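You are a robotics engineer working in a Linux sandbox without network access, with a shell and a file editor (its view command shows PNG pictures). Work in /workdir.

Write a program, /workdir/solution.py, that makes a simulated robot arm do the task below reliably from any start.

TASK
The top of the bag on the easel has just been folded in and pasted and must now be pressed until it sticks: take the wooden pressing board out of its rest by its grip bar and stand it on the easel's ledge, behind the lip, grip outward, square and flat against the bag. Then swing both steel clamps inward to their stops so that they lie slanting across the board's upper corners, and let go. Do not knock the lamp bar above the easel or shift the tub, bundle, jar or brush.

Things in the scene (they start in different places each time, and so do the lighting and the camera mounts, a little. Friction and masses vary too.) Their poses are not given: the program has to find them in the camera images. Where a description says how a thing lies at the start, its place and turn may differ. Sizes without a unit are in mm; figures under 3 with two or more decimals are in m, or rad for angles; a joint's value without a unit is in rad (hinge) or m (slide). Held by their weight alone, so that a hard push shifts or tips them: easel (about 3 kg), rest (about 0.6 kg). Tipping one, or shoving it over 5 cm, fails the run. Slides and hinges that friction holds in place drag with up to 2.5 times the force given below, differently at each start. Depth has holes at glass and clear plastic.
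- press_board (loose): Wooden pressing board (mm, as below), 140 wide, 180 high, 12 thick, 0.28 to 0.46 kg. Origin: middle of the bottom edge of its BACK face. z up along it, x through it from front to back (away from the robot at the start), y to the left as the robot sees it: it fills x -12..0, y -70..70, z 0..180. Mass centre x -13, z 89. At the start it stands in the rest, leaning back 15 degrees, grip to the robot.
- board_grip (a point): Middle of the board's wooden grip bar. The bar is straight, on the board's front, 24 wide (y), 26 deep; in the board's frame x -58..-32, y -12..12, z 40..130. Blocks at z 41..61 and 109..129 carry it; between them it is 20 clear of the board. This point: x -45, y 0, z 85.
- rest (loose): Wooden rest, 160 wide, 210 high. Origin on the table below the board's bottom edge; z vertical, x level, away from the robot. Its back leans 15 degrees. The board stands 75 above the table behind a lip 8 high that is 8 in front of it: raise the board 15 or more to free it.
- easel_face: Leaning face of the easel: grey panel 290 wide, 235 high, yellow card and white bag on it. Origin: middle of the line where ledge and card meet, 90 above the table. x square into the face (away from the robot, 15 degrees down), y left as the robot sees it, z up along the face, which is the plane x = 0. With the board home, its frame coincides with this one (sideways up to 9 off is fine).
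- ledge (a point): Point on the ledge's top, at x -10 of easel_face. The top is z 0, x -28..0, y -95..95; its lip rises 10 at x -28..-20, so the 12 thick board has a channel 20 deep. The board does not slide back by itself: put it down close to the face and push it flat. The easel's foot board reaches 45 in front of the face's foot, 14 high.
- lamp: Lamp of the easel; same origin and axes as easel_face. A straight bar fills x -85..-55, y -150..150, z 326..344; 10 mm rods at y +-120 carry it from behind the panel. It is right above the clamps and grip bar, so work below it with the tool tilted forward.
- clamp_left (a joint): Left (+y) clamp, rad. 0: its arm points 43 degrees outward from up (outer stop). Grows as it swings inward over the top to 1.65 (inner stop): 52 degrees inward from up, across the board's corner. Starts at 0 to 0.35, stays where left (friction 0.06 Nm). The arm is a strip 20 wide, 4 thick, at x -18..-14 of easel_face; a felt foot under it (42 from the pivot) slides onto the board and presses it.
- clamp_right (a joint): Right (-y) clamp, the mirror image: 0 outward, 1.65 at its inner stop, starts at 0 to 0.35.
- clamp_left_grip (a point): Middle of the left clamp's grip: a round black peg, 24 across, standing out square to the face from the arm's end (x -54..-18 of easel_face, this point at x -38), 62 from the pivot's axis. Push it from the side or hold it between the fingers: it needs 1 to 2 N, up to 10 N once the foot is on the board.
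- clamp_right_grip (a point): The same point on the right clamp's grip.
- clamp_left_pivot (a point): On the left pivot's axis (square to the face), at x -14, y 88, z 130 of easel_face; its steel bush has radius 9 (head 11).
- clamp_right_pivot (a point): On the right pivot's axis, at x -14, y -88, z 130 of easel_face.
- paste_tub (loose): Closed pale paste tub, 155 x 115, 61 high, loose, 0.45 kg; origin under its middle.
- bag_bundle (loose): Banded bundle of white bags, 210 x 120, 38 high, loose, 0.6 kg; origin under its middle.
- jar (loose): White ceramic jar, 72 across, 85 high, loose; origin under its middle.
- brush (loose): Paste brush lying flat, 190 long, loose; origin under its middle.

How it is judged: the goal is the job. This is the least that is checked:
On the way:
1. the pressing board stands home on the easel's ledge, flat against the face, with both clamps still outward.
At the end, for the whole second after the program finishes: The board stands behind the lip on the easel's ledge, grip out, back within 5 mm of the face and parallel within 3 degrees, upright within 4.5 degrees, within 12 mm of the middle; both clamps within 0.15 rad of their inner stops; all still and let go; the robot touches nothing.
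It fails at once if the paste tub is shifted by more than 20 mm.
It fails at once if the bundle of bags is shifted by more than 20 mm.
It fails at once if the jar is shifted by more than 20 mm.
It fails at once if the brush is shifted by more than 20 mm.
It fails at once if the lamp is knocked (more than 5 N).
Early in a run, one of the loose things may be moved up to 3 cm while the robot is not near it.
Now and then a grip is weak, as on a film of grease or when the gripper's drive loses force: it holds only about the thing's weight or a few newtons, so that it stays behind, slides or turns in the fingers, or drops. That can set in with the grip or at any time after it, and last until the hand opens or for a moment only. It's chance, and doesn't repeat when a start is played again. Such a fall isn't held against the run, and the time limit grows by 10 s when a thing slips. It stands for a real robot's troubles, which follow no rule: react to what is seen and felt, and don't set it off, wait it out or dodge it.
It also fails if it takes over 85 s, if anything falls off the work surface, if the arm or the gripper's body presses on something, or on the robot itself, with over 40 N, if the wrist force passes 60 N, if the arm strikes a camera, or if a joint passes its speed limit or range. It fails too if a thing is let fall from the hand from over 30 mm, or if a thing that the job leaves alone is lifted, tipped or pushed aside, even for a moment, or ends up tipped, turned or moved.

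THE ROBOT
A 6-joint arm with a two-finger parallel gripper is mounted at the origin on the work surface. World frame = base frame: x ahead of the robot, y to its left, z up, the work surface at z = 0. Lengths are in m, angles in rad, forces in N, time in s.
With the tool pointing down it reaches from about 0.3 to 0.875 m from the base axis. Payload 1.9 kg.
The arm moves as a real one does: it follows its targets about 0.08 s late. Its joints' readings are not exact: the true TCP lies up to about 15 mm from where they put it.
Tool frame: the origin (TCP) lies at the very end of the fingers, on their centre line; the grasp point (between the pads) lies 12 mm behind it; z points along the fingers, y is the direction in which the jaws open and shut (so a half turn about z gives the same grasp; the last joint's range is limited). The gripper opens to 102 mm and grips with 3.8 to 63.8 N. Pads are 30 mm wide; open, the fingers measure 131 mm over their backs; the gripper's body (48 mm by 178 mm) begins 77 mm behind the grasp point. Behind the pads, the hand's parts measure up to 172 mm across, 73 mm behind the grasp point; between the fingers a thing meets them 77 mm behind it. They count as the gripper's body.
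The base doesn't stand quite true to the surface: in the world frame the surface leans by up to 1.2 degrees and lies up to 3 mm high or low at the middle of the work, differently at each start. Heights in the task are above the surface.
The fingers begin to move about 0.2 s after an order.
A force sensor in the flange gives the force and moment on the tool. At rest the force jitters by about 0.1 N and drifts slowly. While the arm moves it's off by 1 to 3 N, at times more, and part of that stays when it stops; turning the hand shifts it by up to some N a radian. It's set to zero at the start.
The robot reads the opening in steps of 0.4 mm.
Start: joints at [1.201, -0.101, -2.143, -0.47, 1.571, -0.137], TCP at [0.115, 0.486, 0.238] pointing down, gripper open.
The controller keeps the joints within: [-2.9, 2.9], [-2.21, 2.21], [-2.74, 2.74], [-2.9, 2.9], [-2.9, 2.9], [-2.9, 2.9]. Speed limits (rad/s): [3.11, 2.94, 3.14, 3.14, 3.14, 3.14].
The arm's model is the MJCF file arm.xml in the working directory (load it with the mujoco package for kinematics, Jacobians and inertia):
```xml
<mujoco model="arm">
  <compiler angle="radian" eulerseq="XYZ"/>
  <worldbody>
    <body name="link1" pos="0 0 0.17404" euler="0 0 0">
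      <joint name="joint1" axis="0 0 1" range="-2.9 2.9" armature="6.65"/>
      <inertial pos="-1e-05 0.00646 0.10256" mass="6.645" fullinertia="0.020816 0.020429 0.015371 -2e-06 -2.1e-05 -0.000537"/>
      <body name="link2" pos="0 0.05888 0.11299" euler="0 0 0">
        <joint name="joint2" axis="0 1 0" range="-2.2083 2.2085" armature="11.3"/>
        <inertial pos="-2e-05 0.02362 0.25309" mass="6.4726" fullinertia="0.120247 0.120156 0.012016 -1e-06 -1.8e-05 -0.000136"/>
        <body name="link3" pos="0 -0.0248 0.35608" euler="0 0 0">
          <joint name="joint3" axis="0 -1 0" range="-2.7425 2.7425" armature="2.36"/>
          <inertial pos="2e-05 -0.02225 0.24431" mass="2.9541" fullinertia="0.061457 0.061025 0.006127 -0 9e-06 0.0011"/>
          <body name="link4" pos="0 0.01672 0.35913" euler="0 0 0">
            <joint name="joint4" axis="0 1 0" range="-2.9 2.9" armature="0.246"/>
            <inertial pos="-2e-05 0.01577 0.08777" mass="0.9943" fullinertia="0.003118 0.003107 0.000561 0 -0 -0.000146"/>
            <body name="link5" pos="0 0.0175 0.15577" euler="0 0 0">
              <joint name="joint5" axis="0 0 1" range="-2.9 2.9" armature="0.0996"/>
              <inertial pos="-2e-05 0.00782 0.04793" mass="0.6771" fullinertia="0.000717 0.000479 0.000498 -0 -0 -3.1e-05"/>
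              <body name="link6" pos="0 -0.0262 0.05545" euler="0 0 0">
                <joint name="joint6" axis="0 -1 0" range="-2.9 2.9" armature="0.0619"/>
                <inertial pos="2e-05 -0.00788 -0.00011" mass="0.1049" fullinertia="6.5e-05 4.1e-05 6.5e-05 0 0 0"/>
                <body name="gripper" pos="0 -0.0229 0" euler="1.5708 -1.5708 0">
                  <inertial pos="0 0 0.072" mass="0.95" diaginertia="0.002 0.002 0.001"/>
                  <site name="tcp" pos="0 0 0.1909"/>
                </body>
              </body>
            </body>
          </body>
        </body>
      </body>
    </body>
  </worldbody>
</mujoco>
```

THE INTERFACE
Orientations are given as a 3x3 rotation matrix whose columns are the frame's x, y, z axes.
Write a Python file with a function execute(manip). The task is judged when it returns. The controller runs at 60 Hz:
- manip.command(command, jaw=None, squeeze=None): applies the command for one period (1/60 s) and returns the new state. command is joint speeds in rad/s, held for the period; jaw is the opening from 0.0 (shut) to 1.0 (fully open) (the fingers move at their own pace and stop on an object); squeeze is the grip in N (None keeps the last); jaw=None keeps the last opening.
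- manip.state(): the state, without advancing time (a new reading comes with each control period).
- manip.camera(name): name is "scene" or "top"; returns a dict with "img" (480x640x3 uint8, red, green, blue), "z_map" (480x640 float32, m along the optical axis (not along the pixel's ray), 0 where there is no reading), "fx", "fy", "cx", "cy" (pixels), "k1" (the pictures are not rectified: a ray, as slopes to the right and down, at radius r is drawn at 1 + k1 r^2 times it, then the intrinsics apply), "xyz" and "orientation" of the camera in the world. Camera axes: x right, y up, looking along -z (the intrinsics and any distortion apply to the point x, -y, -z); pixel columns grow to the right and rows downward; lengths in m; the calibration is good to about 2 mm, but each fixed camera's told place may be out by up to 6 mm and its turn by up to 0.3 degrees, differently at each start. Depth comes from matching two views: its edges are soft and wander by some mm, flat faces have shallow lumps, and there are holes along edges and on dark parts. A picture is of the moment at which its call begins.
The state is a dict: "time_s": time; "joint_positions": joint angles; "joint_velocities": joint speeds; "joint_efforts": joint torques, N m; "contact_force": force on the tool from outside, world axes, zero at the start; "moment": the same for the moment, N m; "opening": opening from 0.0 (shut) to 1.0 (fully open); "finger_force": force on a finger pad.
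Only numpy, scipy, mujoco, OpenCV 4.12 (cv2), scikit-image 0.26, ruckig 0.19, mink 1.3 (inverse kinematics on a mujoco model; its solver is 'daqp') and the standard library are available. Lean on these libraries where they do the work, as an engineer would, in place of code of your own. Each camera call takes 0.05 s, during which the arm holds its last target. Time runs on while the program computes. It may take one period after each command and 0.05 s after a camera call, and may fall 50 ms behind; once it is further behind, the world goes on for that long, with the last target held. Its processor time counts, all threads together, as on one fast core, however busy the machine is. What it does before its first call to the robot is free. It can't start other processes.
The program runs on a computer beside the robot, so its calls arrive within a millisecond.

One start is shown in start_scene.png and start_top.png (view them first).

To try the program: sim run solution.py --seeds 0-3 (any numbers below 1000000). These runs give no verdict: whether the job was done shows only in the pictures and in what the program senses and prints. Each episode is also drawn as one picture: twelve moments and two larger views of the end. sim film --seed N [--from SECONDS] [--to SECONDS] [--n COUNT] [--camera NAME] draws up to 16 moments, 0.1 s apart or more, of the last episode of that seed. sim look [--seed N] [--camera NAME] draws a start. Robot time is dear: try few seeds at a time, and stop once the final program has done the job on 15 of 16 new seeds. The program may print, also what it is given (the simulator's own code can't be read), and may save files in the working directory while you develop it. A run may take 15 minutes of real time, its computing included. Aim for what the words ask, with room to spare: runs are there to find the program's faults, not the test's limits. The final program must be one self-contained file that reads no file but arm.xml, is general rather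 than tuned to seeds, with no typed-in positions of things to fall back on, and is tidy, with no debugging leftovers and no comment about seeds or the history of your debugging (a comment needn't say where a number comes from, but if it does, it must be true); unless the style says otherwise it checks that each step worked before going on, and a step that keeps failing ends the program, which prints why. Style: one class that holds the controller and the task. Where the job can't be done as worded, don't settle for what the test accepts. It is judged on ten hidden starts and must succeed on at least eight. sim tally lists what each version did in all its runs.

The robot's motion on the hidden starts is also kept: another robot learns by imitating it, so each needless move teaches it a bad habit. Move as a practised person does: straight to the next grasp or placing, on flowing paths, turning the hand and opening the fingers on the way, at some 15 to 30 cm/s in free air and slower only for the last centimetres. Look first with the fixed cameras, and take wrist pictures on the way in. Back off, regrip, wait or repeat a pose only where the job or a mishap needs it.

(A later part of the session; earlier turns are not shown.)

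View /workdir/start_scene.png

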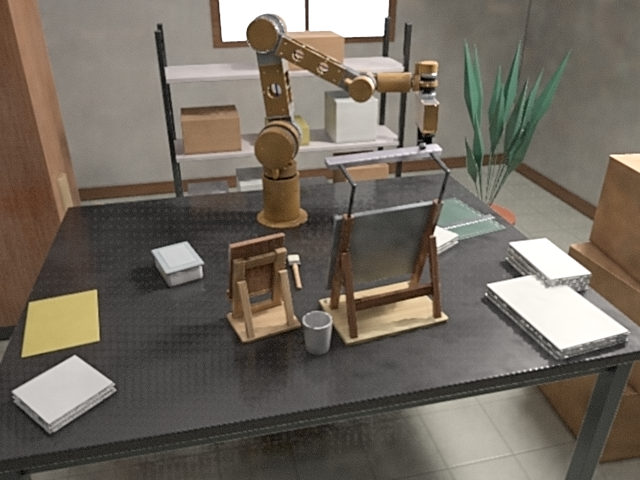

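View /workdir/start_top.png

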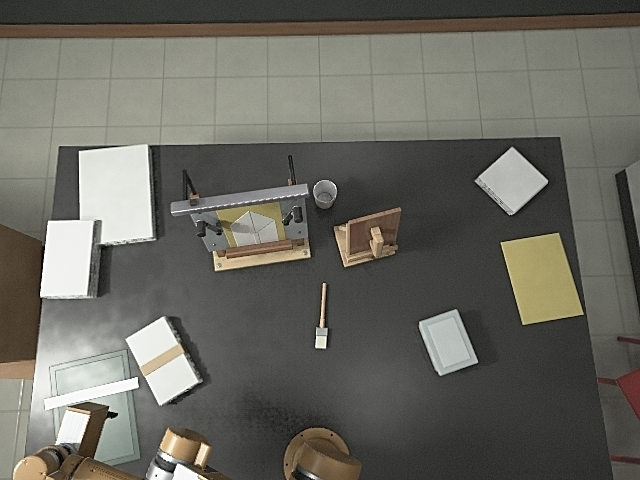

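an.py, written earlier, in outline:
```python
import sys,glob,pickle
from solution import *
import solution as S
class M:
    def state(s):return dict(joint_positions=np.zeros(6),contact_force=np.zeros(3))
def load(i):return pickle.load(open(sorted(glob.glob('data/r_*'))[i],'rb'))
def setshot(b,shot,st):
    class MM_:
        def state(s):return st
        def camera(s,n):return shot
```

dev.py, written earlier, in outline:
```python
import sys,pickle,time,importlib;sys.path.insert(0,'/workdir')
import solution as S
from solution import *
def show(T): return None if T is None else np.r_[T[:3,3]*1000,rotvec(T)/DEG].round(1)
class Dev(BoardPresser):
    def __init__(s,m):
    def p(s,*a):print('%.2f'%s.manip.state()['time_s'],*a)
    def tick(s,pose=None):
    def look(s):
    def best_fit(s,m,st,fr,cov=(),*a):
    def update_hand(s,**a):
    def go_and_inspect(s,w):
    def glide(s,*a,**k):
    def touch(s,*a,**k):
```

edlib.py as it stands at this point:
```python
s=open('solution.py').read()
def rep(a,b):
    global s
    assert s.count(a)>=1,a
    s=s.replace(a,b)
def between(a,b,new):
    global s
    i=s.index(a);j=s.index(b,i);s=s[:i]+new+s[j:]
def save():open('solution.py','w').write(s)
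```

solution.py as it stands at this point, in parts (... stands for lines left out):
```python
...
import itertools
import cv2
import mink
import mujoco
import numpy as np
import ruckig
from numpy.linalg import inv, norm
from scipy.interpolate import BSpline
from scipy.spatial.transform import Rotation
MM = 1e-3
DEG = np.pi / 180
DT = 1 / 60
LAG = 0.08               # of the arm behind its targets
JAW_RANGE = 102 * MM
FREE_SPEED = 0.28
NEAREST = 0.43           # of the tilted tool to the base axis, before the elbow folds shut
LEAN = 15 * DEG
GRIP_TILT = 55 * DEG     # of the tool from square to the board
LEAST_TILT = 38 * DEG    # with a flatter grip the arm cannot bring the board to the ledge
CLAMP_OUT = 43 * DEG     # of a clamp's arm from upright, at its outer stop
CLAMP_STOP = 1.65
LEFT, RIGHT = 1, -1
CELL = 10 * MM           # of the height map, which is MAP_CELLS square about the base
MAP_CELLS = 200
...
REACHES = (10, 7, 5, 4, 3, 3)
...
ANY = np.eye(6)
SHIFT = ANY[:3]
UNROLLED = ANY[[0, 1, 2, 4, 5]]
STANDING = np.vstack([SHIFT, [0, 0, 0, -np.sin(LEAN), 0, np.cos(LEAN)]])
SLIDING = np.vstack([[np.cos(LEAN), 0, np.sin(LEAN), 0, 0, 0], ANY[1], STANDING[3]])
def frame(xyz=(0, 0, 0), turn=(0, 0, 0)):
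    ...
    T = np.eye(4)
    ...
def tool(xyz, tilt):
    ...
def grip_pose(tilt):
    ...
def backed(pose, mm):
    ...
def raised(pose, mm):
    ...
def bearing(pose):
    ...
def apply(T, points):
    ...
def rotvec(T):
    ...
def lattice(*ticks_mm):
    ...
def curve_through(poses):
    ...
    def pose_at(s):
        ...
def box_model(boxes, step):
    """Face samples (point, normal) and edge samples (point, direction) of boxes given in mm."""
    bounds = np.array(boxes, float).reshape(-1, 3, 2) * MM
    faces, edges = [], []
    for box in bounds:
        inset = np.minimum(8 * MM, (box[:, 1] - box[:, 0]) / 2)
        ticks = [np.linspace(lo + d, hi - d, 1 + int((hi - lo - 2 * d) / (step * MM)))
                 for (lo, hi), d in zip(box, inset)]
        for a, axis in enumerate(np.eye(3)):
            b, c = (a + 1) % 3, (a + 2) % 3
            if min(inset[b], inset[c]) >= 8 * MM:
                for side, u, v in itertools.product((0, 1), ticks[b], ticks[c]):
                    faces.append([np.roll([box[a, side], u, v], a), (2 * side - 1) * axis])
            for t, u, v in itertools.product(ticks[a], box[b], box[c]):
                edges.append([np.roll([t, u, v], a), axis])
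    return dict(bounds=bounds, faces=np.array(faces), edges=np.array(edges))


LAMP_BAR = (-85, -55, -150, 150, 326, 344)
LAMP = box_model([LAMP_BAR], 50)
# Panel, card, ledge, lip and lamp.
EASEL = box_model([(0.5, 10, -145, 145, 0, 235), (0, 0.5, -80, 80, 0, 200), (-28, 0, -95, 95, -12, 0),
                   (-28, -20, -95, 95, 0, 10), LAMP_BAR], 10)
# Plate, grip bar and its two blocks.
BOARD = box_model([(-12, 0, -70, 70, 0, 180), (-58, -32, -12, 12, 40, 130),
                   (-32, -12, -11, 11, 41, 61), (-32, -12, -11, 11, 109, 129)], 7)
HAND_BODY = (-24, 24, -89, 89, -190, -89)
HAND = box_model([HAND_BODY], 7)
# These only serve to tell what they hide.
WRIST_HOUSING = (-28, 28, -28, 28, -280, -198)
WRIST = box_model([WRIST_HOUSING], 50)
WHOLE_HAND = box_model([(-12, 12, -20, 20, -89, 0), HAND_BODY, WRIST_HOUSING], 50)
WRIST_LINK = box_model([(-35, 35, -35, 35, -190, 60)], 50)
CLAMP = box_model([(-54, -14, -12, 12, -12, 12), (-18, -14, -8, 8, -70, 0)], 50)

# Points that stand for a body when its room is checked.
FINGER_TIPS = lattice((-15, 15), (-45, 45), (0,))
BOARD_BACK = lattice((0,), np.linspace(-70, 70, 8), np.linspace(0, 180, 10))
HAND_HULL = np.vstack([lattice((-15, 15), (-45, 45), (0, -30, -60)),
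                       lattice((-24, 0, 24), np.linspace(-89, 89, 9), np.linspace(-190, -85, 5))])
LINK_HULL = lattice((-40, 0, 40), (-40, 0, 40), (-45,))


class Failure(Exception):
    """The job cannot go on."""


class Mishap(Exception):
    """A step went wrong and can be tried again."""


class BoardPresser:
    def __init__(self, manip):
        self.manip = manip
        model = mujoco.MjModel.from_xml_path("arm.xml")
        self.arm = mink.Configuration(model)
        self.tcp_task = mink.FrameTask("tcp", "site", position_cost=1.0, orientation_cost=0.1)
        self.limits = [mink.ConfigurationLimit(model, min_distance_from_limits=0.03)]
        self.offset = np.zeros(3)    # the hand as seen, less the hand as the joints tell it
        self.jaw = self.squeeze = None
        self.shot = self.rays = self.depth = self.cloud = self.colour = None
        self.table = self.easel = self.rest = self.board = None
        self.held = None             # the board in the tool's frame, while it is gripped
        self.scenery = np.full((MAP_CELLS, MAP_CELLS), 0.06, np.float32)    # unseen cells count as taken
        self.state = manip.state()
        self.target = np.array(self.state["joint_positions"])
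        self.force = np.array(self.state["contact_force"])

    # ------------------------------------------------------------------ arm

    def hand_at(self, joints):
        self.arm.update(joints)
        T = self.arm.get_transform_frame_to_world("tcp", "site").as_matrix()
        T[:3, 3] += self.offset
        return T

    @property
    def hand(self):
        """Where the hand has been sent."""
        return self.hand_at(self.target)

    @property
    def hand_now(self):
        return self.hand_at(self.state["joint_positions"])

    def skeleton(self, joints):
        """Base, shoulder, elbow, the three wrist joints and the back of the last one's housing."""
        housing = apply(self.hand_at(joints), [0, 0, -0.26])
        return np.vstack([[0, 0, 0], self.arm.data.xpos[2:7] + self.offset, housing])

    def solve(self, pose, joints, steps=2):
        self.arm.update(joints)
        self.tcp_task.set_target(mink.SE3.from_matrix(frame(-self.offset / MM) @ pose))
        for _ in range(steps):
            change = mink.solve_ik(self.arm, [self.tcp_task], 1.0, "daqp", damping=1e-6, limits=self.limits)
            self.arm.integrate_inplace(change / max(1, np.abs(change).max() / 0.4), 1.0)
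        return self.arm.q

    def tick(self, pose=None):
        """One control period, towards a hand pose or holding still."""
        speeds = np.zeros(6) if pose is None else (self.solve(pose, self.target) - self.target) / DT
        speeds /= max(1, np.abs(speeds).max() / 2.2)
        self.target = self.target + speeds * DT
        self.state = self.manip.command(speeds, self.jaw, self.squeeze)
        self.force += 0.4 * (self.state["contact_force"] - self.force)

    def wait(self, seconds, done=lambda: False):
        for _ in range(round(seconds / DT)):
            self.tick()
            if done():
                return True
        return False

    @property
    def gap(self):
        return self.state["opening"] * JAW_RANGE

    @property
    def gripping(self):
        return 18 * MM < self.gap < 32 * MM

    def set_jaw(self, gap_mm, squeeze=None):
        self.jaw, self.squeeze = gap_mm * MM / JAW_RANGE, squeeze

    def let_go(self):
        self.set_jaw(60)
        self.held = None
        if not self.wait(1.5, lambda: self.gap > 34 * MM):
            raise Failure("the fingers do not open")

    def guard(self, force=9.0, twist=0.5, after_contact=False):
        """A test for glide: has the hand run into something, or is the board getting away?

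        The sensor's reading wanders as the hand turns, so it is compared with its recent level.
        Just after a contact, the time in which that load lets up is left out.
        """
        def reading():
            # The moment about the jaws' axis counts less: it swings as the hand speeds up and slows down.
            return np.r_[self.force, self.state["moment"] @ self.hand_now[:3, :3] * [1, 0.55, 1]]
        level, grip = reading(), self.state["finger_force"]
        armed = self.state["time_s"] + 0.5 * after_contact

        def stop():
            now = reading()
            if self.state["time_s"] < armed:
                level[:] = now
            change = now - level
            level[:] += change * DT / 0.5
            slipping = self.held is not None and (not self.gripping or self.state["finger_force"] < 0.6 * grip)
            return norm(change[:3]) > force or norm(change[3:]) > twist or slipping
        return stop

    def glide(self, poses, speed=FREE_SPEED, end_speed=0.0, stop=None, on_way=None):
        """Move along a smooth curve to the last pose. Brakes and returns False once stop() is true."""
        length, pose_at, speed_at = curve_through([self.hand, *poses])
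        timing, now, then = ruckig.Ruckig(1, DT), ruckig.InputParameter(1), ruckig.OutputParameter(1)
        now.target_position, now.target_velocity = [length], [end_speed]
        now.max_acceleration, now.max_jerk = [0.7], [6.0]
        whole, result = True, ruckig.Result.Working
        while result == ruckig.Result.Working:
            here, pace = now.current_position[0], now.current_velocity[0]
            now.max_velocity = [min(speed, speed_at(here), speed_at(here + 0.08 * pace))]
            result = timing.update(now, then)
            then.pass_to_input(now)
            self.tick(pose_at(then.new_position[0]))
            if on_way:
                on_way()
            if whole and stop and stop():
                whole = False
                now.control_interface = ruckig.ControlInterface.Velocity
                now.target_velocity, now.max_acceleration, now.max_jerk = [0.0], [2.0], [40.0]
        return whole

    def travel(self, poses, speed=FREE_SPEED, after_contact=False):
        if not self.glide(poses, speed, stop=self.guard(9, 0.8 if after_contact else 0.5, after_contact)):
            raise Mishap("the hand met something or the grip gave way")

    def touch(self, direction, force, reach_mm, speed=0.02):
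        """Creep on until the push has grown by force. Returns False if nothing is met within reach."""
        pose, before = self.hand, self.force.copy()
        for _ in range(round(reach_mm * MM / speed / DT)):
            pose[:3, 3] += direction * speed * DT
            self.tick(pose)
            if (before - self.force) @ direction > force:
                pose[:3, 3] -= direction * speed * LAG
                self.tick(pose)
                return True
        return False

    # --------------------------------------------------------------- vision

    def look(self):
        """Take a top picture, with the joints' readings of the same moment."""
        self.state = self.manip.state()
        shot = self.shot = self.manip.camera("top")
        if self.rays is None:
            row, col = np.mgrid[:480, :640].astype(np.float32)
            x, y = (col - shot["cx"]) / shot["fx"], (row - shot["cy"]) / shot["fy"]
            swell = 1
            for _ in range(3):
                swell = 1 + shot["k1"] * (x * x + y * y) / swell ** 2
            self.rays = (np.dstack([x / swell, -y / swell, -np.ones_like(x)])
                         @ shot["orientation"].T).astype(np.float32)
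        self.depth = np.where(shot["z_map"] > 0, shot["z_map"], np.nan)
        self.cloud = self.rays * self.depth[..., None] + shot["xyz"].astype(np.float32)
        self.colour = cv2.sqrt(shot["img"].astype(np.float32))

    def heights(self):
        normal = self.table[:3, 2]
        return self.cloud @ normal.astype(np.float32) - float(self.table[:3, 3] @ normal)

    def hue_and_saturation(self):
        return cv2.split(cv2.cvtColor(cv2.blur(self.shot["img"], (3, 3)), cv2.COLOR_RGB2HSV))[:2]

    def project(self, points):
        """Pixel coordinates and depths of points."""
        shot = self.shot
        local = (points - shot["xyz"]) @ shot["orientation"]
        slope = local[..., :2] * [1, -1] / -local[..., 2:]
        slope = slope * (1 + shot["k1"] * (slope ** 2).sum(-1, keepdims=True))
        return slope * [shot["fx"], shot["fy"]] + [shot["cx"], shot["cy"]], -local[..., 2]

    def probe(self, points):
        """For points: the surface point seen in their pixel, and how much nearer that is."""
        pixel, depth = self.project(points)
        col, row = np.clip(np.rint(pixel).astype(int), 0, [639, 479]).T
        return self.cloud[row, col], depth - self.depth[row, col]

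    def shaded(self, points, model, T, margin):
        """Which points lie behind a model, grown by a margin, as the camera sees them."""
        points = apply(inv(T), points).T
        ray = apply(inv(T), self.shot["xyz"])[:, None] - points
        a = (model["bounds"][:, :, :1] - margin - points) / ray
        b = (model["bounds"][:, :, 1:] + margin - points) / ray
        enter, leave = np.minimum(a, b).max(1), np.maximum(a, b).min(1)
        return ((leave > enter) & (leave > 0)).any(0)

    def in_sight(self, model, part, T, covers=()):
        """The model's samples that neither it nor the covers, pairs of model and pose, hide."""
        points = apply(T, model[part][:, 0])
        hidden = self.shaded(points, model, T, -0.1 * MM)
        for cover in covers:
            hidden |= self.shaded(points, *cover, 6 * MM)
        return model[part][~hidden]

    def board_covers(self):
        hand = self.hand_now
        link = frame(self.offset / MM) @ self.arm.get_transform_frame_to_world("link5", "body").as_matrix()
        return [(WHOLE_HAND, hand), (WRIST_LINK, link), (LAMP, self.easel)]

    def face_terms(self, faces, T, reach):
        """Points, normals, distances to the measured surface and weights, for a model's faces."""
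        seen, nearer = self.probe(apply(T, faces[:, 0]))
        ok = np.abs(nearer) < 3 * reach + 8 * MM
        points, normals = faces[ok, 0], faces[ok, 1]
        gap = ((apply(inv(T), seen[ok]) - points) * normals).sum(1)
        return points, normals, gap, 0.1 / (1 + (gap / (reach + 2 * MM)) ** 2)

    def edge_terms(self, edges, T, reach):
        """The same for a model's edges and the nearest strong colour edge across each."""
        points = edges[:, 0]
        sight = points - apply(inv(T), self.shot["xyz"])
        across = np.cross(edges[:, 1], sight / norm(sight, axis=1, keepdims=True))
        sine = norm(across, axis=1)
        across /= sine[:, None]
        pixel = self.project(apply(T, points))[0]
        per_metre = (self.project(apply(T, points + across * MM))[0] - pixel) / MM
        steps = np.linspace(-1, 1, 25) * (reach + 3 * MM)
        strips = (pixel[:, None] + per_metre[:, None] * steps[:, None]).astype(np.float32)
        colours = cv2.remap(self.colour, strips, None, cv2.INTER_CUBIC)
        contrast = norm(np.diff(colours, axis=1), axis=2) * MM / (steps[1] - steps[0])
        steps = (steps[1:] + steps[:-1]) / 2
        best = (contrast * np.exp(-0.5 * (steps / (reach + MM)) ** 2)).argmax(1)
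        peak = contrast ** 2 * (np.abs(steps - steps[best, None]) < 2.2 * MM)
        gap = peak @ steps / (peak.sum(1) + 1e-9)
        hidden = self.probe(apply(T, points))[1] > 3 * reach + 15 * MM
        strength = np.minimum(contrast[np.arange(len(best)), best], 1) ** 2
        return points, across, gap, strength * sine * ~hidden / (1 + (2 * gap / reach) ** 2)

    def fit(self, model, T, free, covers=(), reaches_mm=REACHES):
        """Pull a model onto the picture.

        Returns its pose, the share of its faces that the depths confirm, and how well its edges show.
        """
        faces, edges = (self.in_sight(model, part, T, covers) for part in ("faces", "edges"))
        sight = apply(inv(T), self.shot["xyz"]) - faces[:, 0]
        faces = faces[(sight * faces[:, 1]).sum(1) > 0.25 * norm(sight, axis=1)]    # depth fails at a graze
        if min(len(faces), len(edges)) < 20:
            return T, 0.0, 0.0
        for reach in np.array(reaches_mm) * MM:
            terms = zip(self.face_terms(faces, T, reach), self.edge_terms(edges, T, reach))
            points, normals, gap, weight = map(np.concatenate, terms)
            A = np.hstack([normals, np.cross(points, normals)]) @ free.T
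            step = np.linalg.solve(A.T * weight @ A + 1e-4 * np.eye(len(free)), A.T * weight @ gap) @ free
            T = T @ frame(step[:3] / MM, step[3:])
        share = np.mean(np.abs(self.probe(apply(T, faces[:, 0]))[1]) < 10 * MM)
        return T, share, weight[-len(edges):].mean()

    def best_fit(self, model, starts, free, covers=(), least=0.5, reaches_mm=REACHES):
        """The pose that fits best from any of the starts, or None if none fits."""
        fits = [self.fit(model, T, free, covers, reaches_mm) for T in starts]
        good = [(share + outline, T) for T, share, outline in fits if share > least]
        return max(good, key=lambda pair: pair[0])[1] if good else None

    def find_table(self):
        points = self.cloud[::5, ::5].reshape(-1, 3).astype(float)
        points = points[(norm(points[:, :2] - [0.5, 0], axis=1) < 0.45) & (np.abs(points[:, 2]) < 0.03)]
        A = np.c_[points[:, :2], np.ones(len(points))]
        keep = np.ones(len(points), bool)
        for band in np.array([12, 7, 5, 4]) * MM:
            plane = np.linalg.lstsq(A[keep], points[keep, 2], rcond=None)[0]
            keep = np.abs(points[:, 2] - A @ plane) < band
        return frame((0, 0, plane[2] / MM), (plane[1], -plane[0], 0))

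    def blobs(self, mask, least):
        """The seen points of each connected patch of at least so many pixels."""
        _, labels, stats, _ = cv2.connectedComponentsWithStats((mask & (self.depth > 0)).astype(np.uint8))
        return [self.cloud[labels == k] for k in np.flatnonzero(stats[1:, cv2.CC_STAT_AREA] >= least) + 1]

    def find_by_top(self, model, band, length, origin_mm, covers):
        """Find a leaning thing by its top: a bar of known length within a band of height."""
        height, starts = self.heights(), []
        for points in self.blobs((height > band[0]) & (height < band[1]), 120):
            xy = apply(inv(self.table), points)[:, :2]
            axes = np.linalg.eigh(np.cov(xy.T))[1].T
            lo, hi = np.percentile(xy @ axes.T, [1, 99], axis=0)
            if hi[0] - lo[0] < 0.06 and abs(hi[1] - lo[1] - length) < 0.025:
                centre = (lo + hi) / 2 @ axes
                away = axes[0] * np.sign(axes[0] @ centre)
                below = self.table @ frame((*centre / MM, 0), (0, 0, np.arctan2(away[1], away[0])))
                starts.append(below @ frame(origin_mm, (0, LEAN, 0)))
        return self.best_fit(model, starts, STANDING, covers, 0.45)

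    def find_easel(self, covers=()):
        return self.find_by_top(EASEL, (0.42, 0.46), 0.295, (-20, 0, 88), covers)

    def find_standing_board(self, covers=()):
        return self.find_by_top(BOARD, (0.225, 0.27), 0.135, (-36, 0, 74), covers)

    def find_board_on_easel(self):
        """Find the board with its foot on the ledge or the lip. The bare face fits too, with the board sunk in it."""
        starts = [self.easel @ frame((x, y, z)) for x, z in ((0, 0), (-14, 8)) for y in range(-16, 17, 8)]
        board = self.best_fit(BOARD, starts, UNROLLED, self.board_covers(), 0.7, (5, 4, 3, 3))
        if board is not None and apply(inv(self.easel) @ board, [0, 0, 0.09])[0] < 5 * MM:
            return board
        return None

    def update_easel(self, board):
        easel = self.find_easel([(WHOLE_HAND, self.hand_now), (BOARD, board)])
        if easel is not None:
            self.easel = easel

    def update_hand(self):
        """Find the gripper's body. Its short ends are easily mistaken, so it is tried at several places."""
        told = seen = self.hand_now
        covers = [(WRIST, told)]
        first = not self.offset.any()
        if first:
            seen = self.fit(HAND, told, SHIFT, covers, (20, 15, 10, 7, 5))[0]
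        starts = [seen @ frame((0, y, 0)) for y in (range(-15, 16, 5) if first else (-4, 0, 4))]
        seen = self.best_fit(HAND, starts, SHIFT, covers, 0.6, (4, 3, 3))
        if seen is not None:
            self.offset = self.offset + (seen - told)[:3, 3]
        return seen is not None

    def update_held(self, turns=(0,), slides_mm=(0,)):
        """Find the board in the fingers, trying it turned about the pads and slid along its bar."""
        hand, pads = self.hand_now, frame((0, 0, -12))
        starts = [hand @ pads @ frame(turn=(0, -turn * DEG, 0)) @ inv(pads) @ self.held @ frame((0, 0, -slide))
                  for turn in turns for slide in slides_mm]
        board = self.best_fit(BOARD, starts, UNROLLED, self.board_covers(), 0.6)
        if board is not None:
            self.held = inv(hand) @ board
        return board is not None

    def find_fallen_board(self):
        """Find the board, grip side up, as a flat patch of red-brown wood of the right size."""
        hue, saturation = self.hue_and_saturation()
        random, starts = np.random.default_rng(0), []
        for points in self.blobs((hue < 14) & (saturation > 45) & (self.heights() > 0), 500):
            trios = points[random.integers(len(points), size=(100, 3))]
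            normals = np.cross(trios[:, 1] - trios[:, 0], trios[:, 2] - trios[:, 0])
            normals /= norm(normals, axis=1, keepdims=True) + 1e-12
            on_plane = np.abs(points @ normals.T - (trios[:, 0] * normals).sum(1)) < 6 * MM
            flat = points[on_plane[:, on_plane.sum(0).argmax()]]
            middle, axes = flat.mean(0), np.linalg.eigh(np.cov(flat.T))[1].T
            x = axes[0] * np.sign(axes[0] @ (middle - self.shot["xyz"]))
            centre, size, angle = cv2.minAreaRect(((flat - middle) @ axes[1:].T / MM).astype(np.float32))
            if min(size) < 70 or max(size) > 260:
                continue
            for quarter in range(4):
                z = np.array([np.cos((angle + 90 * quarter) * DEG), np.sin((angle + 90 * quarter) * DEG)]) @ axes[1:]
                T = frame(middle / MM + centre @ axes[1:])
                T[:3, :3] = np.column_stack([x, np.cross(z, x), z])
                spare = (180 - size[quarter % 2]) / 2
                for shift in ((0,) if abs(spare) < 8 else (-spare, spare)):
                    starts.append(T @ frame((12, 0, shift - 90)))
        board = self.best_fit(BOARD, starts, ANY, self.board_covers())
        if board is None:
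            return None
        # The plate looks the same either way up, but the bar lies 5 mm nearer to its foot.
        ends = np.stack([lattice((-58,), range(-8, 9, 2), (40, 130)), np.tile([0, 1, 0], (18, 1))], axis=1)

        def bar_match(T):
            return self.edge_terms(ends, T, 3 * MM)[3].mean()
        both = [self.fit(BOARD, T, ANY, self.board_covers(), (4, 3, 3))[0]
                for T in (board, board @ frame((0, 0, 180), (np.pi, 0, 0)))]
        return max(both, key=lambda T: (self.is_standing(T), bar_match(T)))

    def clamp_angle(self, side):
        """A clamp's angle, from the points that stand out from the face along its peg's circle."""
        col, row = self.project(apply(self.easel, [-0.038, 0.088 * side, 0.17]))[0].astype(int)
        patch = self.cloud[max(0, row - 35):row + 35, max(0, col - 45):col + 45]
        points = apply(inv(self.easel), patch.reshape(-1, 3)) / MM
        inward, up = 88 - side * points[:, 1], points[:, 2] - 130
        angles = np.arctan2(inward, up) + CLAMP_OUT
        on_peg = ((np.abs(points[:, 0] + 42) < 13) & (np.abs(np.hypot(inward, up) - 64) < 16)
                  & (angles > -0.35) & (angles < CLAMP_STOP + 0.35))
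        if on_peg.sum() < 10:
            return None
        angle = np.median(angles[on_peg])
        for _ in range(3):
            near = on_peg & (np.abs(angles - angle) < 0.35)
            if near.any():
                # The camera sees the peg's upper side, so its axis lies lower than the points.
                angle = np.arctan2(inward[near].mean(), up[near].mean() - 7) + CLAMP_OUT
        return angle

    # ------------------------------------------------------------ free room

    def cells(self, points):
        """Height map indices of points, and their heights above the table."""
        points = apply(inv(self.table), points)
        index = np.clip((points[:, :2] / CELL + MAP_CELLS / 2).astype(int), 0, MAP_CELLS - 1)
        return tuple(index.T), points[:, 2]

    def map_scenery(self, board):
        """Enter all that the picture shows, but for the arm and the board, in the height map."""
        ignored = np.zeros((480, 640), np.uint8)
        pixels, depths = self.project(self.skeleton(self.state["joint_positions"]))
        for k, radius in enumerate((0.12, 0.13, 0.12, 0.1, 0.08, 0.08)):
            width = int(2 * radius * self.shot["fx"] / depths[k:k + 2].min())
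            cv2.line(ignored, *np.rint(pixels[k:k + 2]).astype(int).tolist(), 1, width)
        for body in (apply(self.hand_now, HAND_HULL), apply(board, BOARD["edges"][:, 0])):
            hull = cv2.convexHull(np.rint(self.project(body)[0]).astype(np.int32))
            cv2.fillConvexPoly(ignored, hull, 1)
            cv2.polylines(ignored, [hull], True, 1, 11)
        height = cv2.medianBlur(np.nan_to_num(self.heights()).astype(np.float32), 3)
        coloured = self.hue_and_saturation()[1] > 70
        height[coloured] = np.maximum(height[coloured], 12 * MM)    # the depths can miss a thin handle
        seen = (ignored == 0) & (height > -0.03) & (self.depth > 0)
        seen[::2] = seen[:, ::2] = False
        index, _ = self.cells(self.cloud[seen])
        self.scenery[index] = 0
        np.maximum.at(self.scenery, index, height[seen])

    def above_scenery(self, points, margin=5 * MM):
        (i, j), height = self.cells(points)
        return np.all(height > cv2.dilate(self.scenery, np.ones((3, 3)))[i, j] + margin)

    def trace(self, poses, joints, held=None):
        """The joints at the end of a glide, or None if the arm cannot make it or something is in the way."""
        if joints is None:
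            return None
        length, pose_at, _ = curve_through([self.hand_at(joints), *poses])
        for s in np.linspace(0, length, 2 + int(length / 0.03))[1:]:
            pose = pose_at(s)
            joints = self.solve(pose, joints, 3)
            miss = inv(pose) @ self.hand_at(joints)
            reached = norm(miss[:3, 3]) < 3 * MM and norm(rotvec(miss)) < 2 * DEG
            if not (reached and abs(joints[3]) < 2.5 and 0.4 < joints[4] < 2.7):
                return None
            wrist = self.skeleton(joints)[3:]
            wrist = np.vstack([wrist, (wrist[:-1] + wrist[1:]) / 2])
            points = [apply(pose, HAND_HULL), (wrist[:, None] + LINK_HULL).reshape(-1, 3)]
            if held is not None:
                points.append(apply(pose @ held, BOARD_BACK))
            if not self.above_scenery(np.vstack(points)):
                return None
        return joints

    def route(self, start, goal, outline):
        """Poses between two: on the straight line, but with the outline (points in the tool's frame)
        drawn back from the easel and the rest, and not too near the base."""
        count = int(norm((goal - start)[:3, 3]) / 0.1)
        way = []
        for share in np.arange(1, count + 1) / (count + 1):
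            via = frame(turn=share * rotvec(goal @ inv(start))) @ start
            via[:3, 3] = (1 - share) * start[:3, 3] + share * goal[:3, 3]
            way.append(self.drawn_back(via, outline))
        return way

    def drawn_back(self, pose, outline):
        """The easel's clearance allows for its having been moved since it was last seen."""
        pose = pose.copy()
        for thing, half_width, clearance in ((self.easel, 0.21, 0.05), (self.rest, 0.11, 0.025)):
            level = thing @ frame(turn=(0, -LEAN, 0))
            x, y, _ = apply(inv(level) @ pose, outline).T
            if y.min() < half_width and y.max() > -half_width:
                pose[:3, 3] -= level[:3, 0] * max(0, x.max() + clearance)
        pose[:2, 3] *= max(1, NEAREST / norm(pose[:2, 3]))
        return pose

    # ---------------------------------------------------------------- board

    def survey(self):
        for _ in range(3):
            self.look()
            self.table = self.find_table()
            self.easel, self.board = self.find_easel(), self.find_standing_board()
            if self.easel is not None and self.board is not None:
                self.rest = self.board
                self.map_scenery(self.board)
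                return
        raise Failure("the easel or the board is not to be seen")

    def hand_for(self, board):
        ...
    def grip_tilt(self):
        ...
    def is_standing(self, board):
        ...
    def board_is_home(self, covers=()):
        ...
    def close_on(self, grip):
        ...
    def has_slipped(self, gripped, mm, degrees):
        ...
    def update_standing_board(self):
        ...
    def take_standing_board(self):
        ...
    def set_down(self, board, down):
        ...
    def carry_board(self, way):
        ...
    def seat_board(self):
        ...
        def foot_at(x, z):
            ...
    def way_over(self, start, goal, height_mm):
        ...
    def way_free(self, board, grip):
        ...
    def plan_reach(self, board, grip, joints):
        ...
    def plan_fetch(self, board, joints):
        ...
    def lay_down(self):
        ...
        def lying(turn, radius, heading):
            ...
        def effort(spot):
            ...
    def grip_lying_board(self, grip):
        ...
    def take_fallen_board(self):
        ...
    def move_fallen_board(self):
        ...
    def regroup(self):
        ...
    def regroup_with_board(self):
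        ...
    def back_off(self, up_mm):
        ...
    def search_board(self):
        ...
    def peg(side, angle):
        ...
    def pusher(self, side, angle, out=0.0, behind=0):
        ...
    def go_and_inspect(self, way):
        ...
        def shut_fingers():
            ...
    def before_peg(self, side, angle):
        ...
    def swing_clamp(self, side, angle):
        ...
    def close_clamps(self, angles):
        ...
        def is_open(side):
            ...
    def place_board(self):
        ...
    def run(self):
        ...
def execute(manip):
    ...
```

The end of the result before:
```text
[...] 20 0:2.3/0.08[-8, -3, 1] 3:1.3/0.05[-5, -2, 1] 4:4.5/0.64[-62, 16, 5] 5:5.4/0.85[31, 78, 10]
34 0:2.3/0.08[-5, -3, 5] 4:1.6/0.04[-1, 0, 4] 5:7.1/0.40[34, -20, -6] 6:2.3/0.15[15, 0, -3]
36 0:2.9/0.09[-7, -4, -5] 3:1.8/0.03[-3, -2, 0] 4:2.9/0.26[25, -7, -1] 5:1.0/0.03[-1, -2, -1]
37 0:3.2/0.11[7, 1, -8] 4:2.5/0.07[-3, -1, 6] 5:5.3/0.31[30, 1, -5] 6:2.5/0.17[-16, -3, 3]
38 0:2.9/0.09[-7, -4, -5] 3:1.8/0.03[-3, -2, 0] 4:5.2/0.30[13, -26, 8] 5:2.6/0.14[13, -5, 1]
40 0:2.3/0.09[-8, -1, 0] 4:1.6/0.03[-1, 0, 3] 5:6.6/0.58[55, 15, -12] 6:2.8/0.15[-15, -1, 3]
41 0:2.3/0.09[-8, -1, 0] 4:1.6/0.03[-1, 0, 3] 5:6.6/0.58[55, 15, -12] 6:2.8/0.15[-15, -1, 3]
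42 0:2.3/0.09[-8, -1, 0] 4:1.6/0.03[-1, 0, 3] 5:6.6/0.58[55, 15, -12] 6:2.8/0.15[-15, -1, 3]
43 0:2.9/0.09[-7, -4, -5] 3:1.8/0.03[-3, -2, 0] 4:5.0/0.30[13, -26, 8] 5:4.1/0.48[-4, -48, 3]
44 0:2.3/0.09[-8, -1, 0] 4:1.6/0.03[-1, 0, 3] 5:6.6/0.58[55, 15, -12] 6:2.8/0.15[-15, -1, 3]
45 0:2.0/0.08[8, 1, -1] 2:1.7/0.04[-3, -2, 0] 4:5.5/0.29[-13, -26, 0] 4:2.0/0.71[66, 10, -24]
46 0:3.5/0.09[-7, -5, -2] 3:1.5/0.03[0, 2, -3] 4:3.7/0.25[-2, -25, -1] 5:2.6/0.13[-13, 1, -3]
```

```bash
cd /workdir && cat > t16.py <<'E'
from an import *
from dev import show
PEGS=[(-54,-14,76+0,145,150,205),(-54,-14,-145,-76,150,205)]
def dist(P,boxes):
    B=np.array(boxes,float).reshape(-1,3,2)*MM
    d=np.maximum(np.maximum(B[None,:,:,0]-P[:,None],P[:,None]-B[None,:,:,1]),0);return norm(d,axis=2).min()*1000
PLATE=lattice((-12,0),np.linspace(-70,70,15),np.linspace(0,180,19))
if __name__=='__main__':
  for i in range(16,47):
    log,shots=load(i);b=BoardPresser(M())
    k=[j for j,l in enumerate(log) if l[1]['finger_force']>40][0]
    t1=[s[1]['time_s'] for s in shots if s[1]['time_s']>log[k][1]['time_s']]
    if len(t1)<2:continue
    seg=[l for l in log if t1[0]+.1<l[1]['time_s']<t1[1]];r=[]
    if not seg:continue
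    E=[l for l in log if l[1]['time_s']>t1[1]+.2];E=E[0][5] if E else seg[-1][5]
    for l in seg:
        b.offset=l[3];H=b.hand_at(l[1]['joint_positions']);T=inv(E)@H@inv(grip_pose(GRIP_TILT));r.append((dist(apply(T,PLATE),PEGS),norm(H[:2,3]),T[1,3]*1000))
    r=np.array(r);j=r[:,0].argmin()
    print(i,'easel',show(E)[[0,1,5]],'rest',show(shots[0][2][1][1])[[0,1,5]],'min peg %.0f at y %.0f r %.3f; rmin %.3f'%(r[j,0],r[j,2],r[j,1],r[:,1].min()),'moved %.0f'%(1000*norm((E-seg[0][5])[:3,3])))
E
python t16.py
```

```text
16 easel [ 504.3 -161.7   -5.2] rest [602.6 226.7 -11.4] min peg 15 at y 0 r 0.456; rmin 0.426 moved 1
17 easel [547.1 186.6  -4.6] rest [ 561.  -115.5   -3.1] min peg 13 at y 0 r 0.510; rmin 0.428 moved 2
Traceback (most recent call last):
  File "/workdir/t16.py", line 11, in <module>
    k=[j for j,l in enumerate(log) if l[1]['finger_force']>40][0]
      ~~~~~~~~~~~~~~~~~~~~~~~~~~~~~~~~~~~~~~~~~~~~~~~~~~~~~~~~^^^
IndexError: list index out of range
```

```bash
cd /workdir && sed -i "s/>40\]\[0\]/>40 or j==len(log)-1][0]/; s/r\[:,0\].argmin()/(r[:,0]+1e3*(abs(r[:,2])<30)).argmin()/" t16.py && python t16.py
```

```text
16 easel [ 504.3 -161.7   -5.2] rest [602.6 226.7 -11.4] min peg 28 at y 115 r 0.426; rmin 0.426 moved 1
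17 easel [547.1 186.6  -4.6] rest [ 561.  -115.5   -3.1] min peg 22 at y -229 r 0.449; rmin 0.428 moved 2
19 easel [ 533.  -145.8   -8.1] rest [525.1 202.7   0.1] min peg 46 at y 33 r 0.441; rmin 0.431 moved 0
20 easel [ 589.1 -261.3   -8.1] rest [667.9 164.2   1.9] min peg 45 at y 31 r 0.535; rmin 0.503 moved 1
21 easel [ 530.9 -180.    -7.6] rest [626.  142.  -11.5] min peg 53 at y 209 r 0.443; rmin 0.442 moved 0
22 easel [ 603.1 -190.7   -5.1] rest [664.5 179.  -21.9] min peg 56 at y 157 r 0.500; rmin 0.301 moved 0
23 easel [ 540.9 -170.9   -8.1] rest [525.1 202.5   0.2] min peg 158 at y 368 r 0.548; rmin 0.547 moved 0
24 easel [ 562.6 -221.5    8.3] rest [604.3 205.7   5. ] min peg 225 at y 418 r 0.622; rmin 0.622 moved 0
25 easel [601.2 156.2 -10.2] rest [ 582.1 -241.6  -10.4] min peg 93 at y -308 r 0.530; rmin 0.302 moved 0
26 easel [ 639.4 -185.2   -3.8] rest [570.5 213.3  19.4] min peg 44 at y 31 r 0.556; rmin 0.520 moved 1
27 easel [561.6 259.7   6.5] rest [ 610.6 -178.7    2.7] min peg 43 at y -34 r 0.509; rmin 0.301 moved 1
28 easel [572.4 129.2   3.5] rest [ 578.7 -181.5    0.7] min peg 77 at y -288 r 0.535; rmin 0.301 moved 1
29 easel [ 576.  -193.2   -9.4] rest [583.3 200.4   7.6] min peg 45 at y 31 r 0.496; rmin 0.479 moved 1
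30 easel [ 650.9 -166.4   -9.7] rest [627.2 202.4   4. ] min peg 44 at y 30 r 0.564; rmin 0.543 moved 0
31 easel [561.6 259.7   6.5] rest [ 610.6 -178.7    2.7] min peg 43 at y -34 r 0.509; rmin 0.301 moved 1
32 easel [ 576.  -193.2   -9.4] rest [583.3 200.4   7.6] min peg 45 at y 31 r 0.496; rmin 0.479 moved 1
33 easel [ 555.9 -181.5    0.5] rest [618.7 203.6  11.7] min peg 195 at y 385 r 0.636; rmin 0.636 moved 0
34 easel [665.9 149.5  -3.2] rest [ 572.6 -191.9   -2.8] min peg 44 at y -32 r 0.573; rmin 0.494 moved 1
35 easel [ 601.7 -266.5    4.8] rest [624.1 155.7  -2. ] min peg 59 at y 240 r 0.468; rmin 0.468 moved 0
36 easel [ 638.2 -184.2   -0.9] rest [678.6 187.1  -8.5] min peg 154 at y 372 r 0.690; rmin 0.690 moved 0
37 easel [606.  131.5   5.2] rest [ 610.2 -167.8   18.1] min peg 43 at y -33 r 0.512; rmin 0.497 moved 1
38 easel [ 662.8 -193.5   -1. ] rest [678.6 187.1  -8.5] min peg 44 at y 33 r 0.578; rmin 0.548 moved 0
39 easel [ 552.9 -159.    -6.4] rest [572.1 213.6   1.4] min peg 43 at y 219 r 0.470; rmin 0.301 moved 1
40 easel [672.1 158.    1.2] rest [ 637.6 -154.9   11. ] min peg 43 at y -31 r 0.582; rmin 0.540 moved 0
41 easel [672.1 158.    1.2] rest [ 637.6 -154.9   11. ] min peg 43 at y -31 r 0.582; rmin 0.540 moved 0
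42 easel [672.1 158.    1.2] rest [ 637.6 -154.9   11. ] min peg 43 at y -31 r 0.582; rmin 0.540 moved 0
43 easel [ 638.2 -184.2   -0.9] rest [678.6 187.1  -8.5] min peg 153 at y 370 r 0.694; rmin 0.692 moved 0
44 easel [672.1 158.    1.2] rest [ 637.6 -154.9   11. ] min peg 43 at y -31 r 0.582; rmin 0.540 moved 0
45 easel [ 505.8 -181.9    1.2] rest [579.3 219.6  15.1] min peg 0 at y 207 r 0.437; rmin 0.428 moved 1
46 easel [ 583.2 -169.8   -5.5] rest [634.5 211.8  13.7] min peg 32 at y 224 r 0.505; rmin 0.477 moved 1
```

```bash
cd /workdir && grep qmin log_302.txt; cat > t17.py <<'E'
from an import *
b=BoardPresser(M())
for z in (185,200,230):
  for tilt in (60,70,75,80,85):
    q=np.array([0,.2,-2.2,-.9,1.57,0.]);o=[]
    for r in range(500,330,-10):
        T=tool((r,0,z),tilt*DEG);q=b.solve(T,q,15);e=norm((b.hand_at(q)-T)[:3,3])
        if r<=440:o.append('%d:%.2f%s'%(r,q[2],'!' if e>.002 else ''))
    print(z,tilt,*o,q.round(2).tolist())
E
python t17.py; python - <<'E'
import sys;sys.path.insert(0,'/workdir')
from an import *
from dev import show
import glob
print(sorted(round(norm(load(i)[1][0][2][0][1][:2,3])*1000) for i in range(10,47)))
print(sorted(round(load(i)[1][0][2][0][1][0,3]*1000) for i in range(10,47)))
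E
```

```text
    qmin [-0.97, -0.37, -2.71, -2.05, 1.37, -0.87] qmax [1.2, 0.4, -2.14, -0.47, 2.22, -0.01]
185 60 440:-2.71! 430:-2.71! 420:-2.71! 410:-2.71! 400:-2.71! 390:-2.71! 380:-2.71! 370:-2.71! 360:-2.71! 350:-2.71! 340:-2.71! [-0.27, -0.69, -2.71, -0.57, 1.67, -0.28]
185 70 440:-2.69 430:-2.71 420:-2.71 410:-2.71! 400:-2.71! 390:-2.71! 380:-2.71! 370:-2.71! 360:-2.71! 350:-2.71! 340:-2.71! [-0.24, -0.68, -2.71, -0.57, 1.63, -0.24]
185 75 440:-2.62 430:-2.65 420:-2.67 410:-2.70 400:-2.71 390:-2.71 380:-2.71! 370:-2.71! 360:-2.71! 350:-2.71! 340:-2.71! [-0.23, -0.68, -2.71, -0.57, 1.61, -0.23]
185 80 440:-2.55 430:-2.57 420:-2.60 410:-2.63 400:-2.65 390:-2.67 380:-2.70 370:-2.71 360:-2.71 350:-2.71 340:-2.71! [-0.22, -0.68, -2.71, -0.57, 1.6, -0.22]
185 85 440:-2.47 430:-2.50 420:-2.52 410:-2.55 400:-2.57 390:-2.59 380:-2.62 370:-2.64 360:-2.66 350:-2.68 340:-2.70 [-0.22, -0.66, -2.7, -0.55, 1.59, -0.21]
200 60 440:-2.71! 430:-2.71! 420:-2.71! 410:-2.71! 400:-2.71! 390:-2.71! 380:-2.71! 370:-2.71! 360:-2.71! 350:-2.71! 340:-2.71! [-0.27, -0.76, -2.71, -0.54, 1.67, -0.28]
200 70 440:-2.67 430:-2.70 420:-2.71 410:-2.71 400:-2.71! 390:-2.71! 380:-2.71! 370:-2.71! 360:-2.71! 350:-2.71! 340:-2.71! [-0.25, -0.75, -2.71, -0.54, 1.63, -0.25]
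200 75 440:-2.60 430:-2.63 420:-2.65 410:-2.68 400:-2.70 390:-2.71 380:-2.71 370:-2.71 360:-2.71! 350:-2.71! 340:-2.71! [-0.24, -0.75, -2.71, -0.54, 1.62, -0.23]
200 80 440:-2.53 430:-2.55 420:-2.58 410:-2.60 400:-2.62 390:-2.65 380:-2.67 370:-2.69 360:-2.71 350:-2.71 340:-2.71 [-0.23, -0.74, -2.71, -0.53, 1.61, -0.23]
200 85 440:-2.45 430:-2.47 420:-2.50 410:-2.52 400:-2.54 390:-2.57 380:-2.59 370:-2.61 360:-2.63 350:-2.65 340:-2.67 [-0.22, -0.7, -2.67, -0.48, 1.59, -0.21]
230 60 440:-2.71! 430:-2.71! 420:-2.71! 410:-2.71! 400:-2.71! 390:-2.71! 380:-2.71! 370:-2.71! 360:-2.71! 350:-2.71! 340:-2.71! [-0.29, -0.89, -2.71, -0.47, 1.69, -0.29]
230 70 440:-2.63 430:-2.65 420:-2.68 410:-2.70 400:-2.71 390:-2.71 380:-2.71 370:-2.71! 360:-2.71! 350:-2.71! 340:-2.71! [-0.26, -0.88, -2.71, -0.48, 1.65, -0.25]
230 75 440:-2.56 430:-2.58 420:-2.60 410:-2.62 400:-2.65 390:-2.67 380:-2.69 370:-2.71 360:-2.71 350:-2.71 340:-2.71 [-0.24, -0.87, -2.71, -0.48, 1.63, -0.24]
230 80 440:-2.48 430:-2.50 420:-2.52 410:-2.55 400:-2.57 390:-2.59 380:-2.61 370:-2.63 360:-2.64 350:-2.66 340:-2.67 [-0.23, -0.84, -2.67, -0.44, 1.61, -0.23]
230 85 440:-2.39 430:-2.42 420:-2.44 410:-2.46 400:-2.48 390:-2.51 380:-2.53 370:-2.54 360:-2.56 350:-2.58 340:-2.60 [-0.22, -0.76, -2.6, -0.35, 1.59, -0.21]
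[549, 556, 556, 559, 567, 567, 576, 582, 582, 585, 587, 587, 594, 599, 604, 604, 605, 605, 614, 614, 620, 625, 630, 630, 631, 638, 645, 655, 657, 661, 661, 661, 661, 664, 664, 664, 668]
[525, 529, 529, 541, 541, 542, 544, 545, 545, 546, 546, 556, 557, 559, 563, 572, 573, 573, 581, 582, 582, 582, 584, 592, 595, 609, 627, 632, 636, 638, 638, 638, 645, 645, 645, 645, 647]
```

```bash
cd /workdir && cp solution.py v13_backup.py && python - <<'E'
from edlib import *
between("    def drawn_back(self, pose, outline):","    # ---------------------------------------------------------------- board",'''    def drawn_back(self, pose, outline):
        """Where that comes too near the base, the tool is made steeper, which lets the arm fold further.

        The easel's clearance allows for its having been moved since it was last seen.
        """
        for pitch in np.arange(0, 16, 2) * DEG:
            back = pose.copy()
            back[:3, :3] = Rotation.from_rotvec(pitch * self.easel[:3, 1]).as_matrix() @ pose[:3, :3]
            for thing, half_width, clearance in ((self.easel, 0.25, 0.05), (self.rest, 0.11, 0.025)):
                level = thing @ frame(turn=(0, -LEAN, 0))
                x, y, _ = apply(inv(level) @ back, outline).T
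                if y.min() < half_width and y.max() > -half_width:
                    back[:3, 3] -= level[:3, 0] * max(0, x.max() + clearance)
            too_near = (NEAREST - 0.3 * pitch) / norm(back[:2, 3])
            if too_near <= 1:
                return back
        back[:2, 3] *= too_near
        return back

''')
save()
E
cat > t18.py <<'E'
import importlib,sys,numpy as np
from t16 import dist,PEGS,PLATE,M
np.set_printoptions(suppress=True,precision=2,linewidth=170)
BODY=[(0,10,-145,145,0,235),(-28,0,-95,95,-12,10)]
REST=[(-28,12,-80,80,-10,8),(0,12,-80,80,0,140)]
for name in ('v13_backup','solution'):
    S=importlib.import_module(name);globals().update({k:getattr(S,k) for k in 'frame inv apply norm DEG LEAN MM grip_pose GRIP_TILT curve_through backed FINGER_TIPS BOARD_BACK HAND_HULL rotvec'.split()})
    class P(S.BoardPresser):
        def travel(s,w,*a):s.w=w;raise StopIteration
    rng=np.random.default_rng(1);R=[]
    while len(R)<150:
        sg=rng.choice([-1,1]);ey=sg*rng.uniform(125,270);ry=-sg*rng.uniform(115,245);ex=rng.uniform(495,675);rx=rng.uniform(520,690)
        if abs(ey-ry)<290 or np.hypot(ex,ey)<520:continue
        b=P(M());b.easel=frame((ex,ey,90),(0,0,rng.uniform(-11,11)*DEG))@frame(turn=(0,LEAN,0));b.rest=b.board=frame((rx,ry,75),(0,0,rng.uniform(-22,22)*DEG))@frame(turn=(0,LEAN,0))
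        g=grip_pose(GRIP_TILT);q=np.array([1.201,-0.101,-2.143,-0.47,1.571,-0.137]);b.target=q
        bf=backed(b.board@g,105);L,at,_=curve_through([b.hand,*b.route(b.hand,bf,FINGER_TIPS),bf]);hc=1e3;e0=0
        for s in np.linspace(0,L,40):
            q=b.solve(at(s),q,3);H=b.hand_at(q);e0=max(e0,norm((H-at(s))[:3,3]));hc=min(hc,dist(apply(inv(b.easel)@H,HAND_HULL),PEGS+BODY+[S.LAMP_BAR]))
        L0=L
        b.held=inv(g);up=b.board@frame((-2,0,28));b.target=q=b.solve(b.hand_for(up),q,15)
        try:b.carry_board([b.hand_for(up@frame((-48,0,2)))])
        except StopIteration:pass
        L,at,sp=curve_through([b.hand,*b.w]);r=[]
        for s in np.linspace(0,L,60):
            q=b.solve(at(s),q,3);H=b.hand_at(q);T=inv(b.easel)@H@b.held
            r.append((dist(apply(T,PLATE),PEGS+BODY)+1e3*(abs(T[1,3])<.03),dist(apply(inv(b.rest)@H@b.held,PLATE),REST)+1e3*(s<.05),norm((H-at(s))[:3,3])*1000,dist(apply(inv(b.easel)@H,HAND_HULL),[S.LAMP_BAR]),sp(s)))
        r=np.array(r);R.append((r[:,0].min(),r[:,1].min(),r[:,2].max(),r[:,3].min(),L*1000,(L/60/np.minimum(r[:,4],.25)).sum(),hc,e0*1000,L0*1000))
    print(name,'easel rest ikerr lamp len time | handclear ikerr len');print(np.percentile(R,[0,3,10,50,90,100],axis=0))
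E
python t18.py
```

```text
v13_backup easel rest ikerr lamp len time | handclear ikerr len
[[  0.    28.33   0.    44.32 347.62   1.41  11.19   0.   453.01]
 [  0.    28.88   0.    54.28 365.44   1.5   30.66   0.   473.84]
 [ 11.28  29.47   0.    71.21 410.94   1.68  50.3    0.   498.13]
 [ 42.19  30.94   0.   122.27 474.47   1.94 137.44   0.   736.36]
 [ 45.15  32.88   0.   122.27 546.14   2.22 222.83   0.   866.33]
 [ 57.53  34.68   0.   122.27 601.81   2.41 307.36   0.   910.55]]
solution easel rest ikerr lamp len time | handclear ikerr len
[[  0.    28.59   0.    43.9  347.62   1.41  11.14   0.   453.01]
 [ 26.49  29.31   0.    63.42 367.81   1.5   54.2    0.   473.84]
 [ 40.84  29.67   0.    93.83 416.54   1.68  64.94   0.   498.13]
 [ 43.11  31.     0.   122.27 490.04   2.   142.76   0.   715.66]
 [ 45.5   34.08   0.   122.27 587.43   2.39 228.22   0.   852.56]
 [ 57.53  36.76   0.   122.27 635.83   2.61 307.36   0.   898.47]]
```

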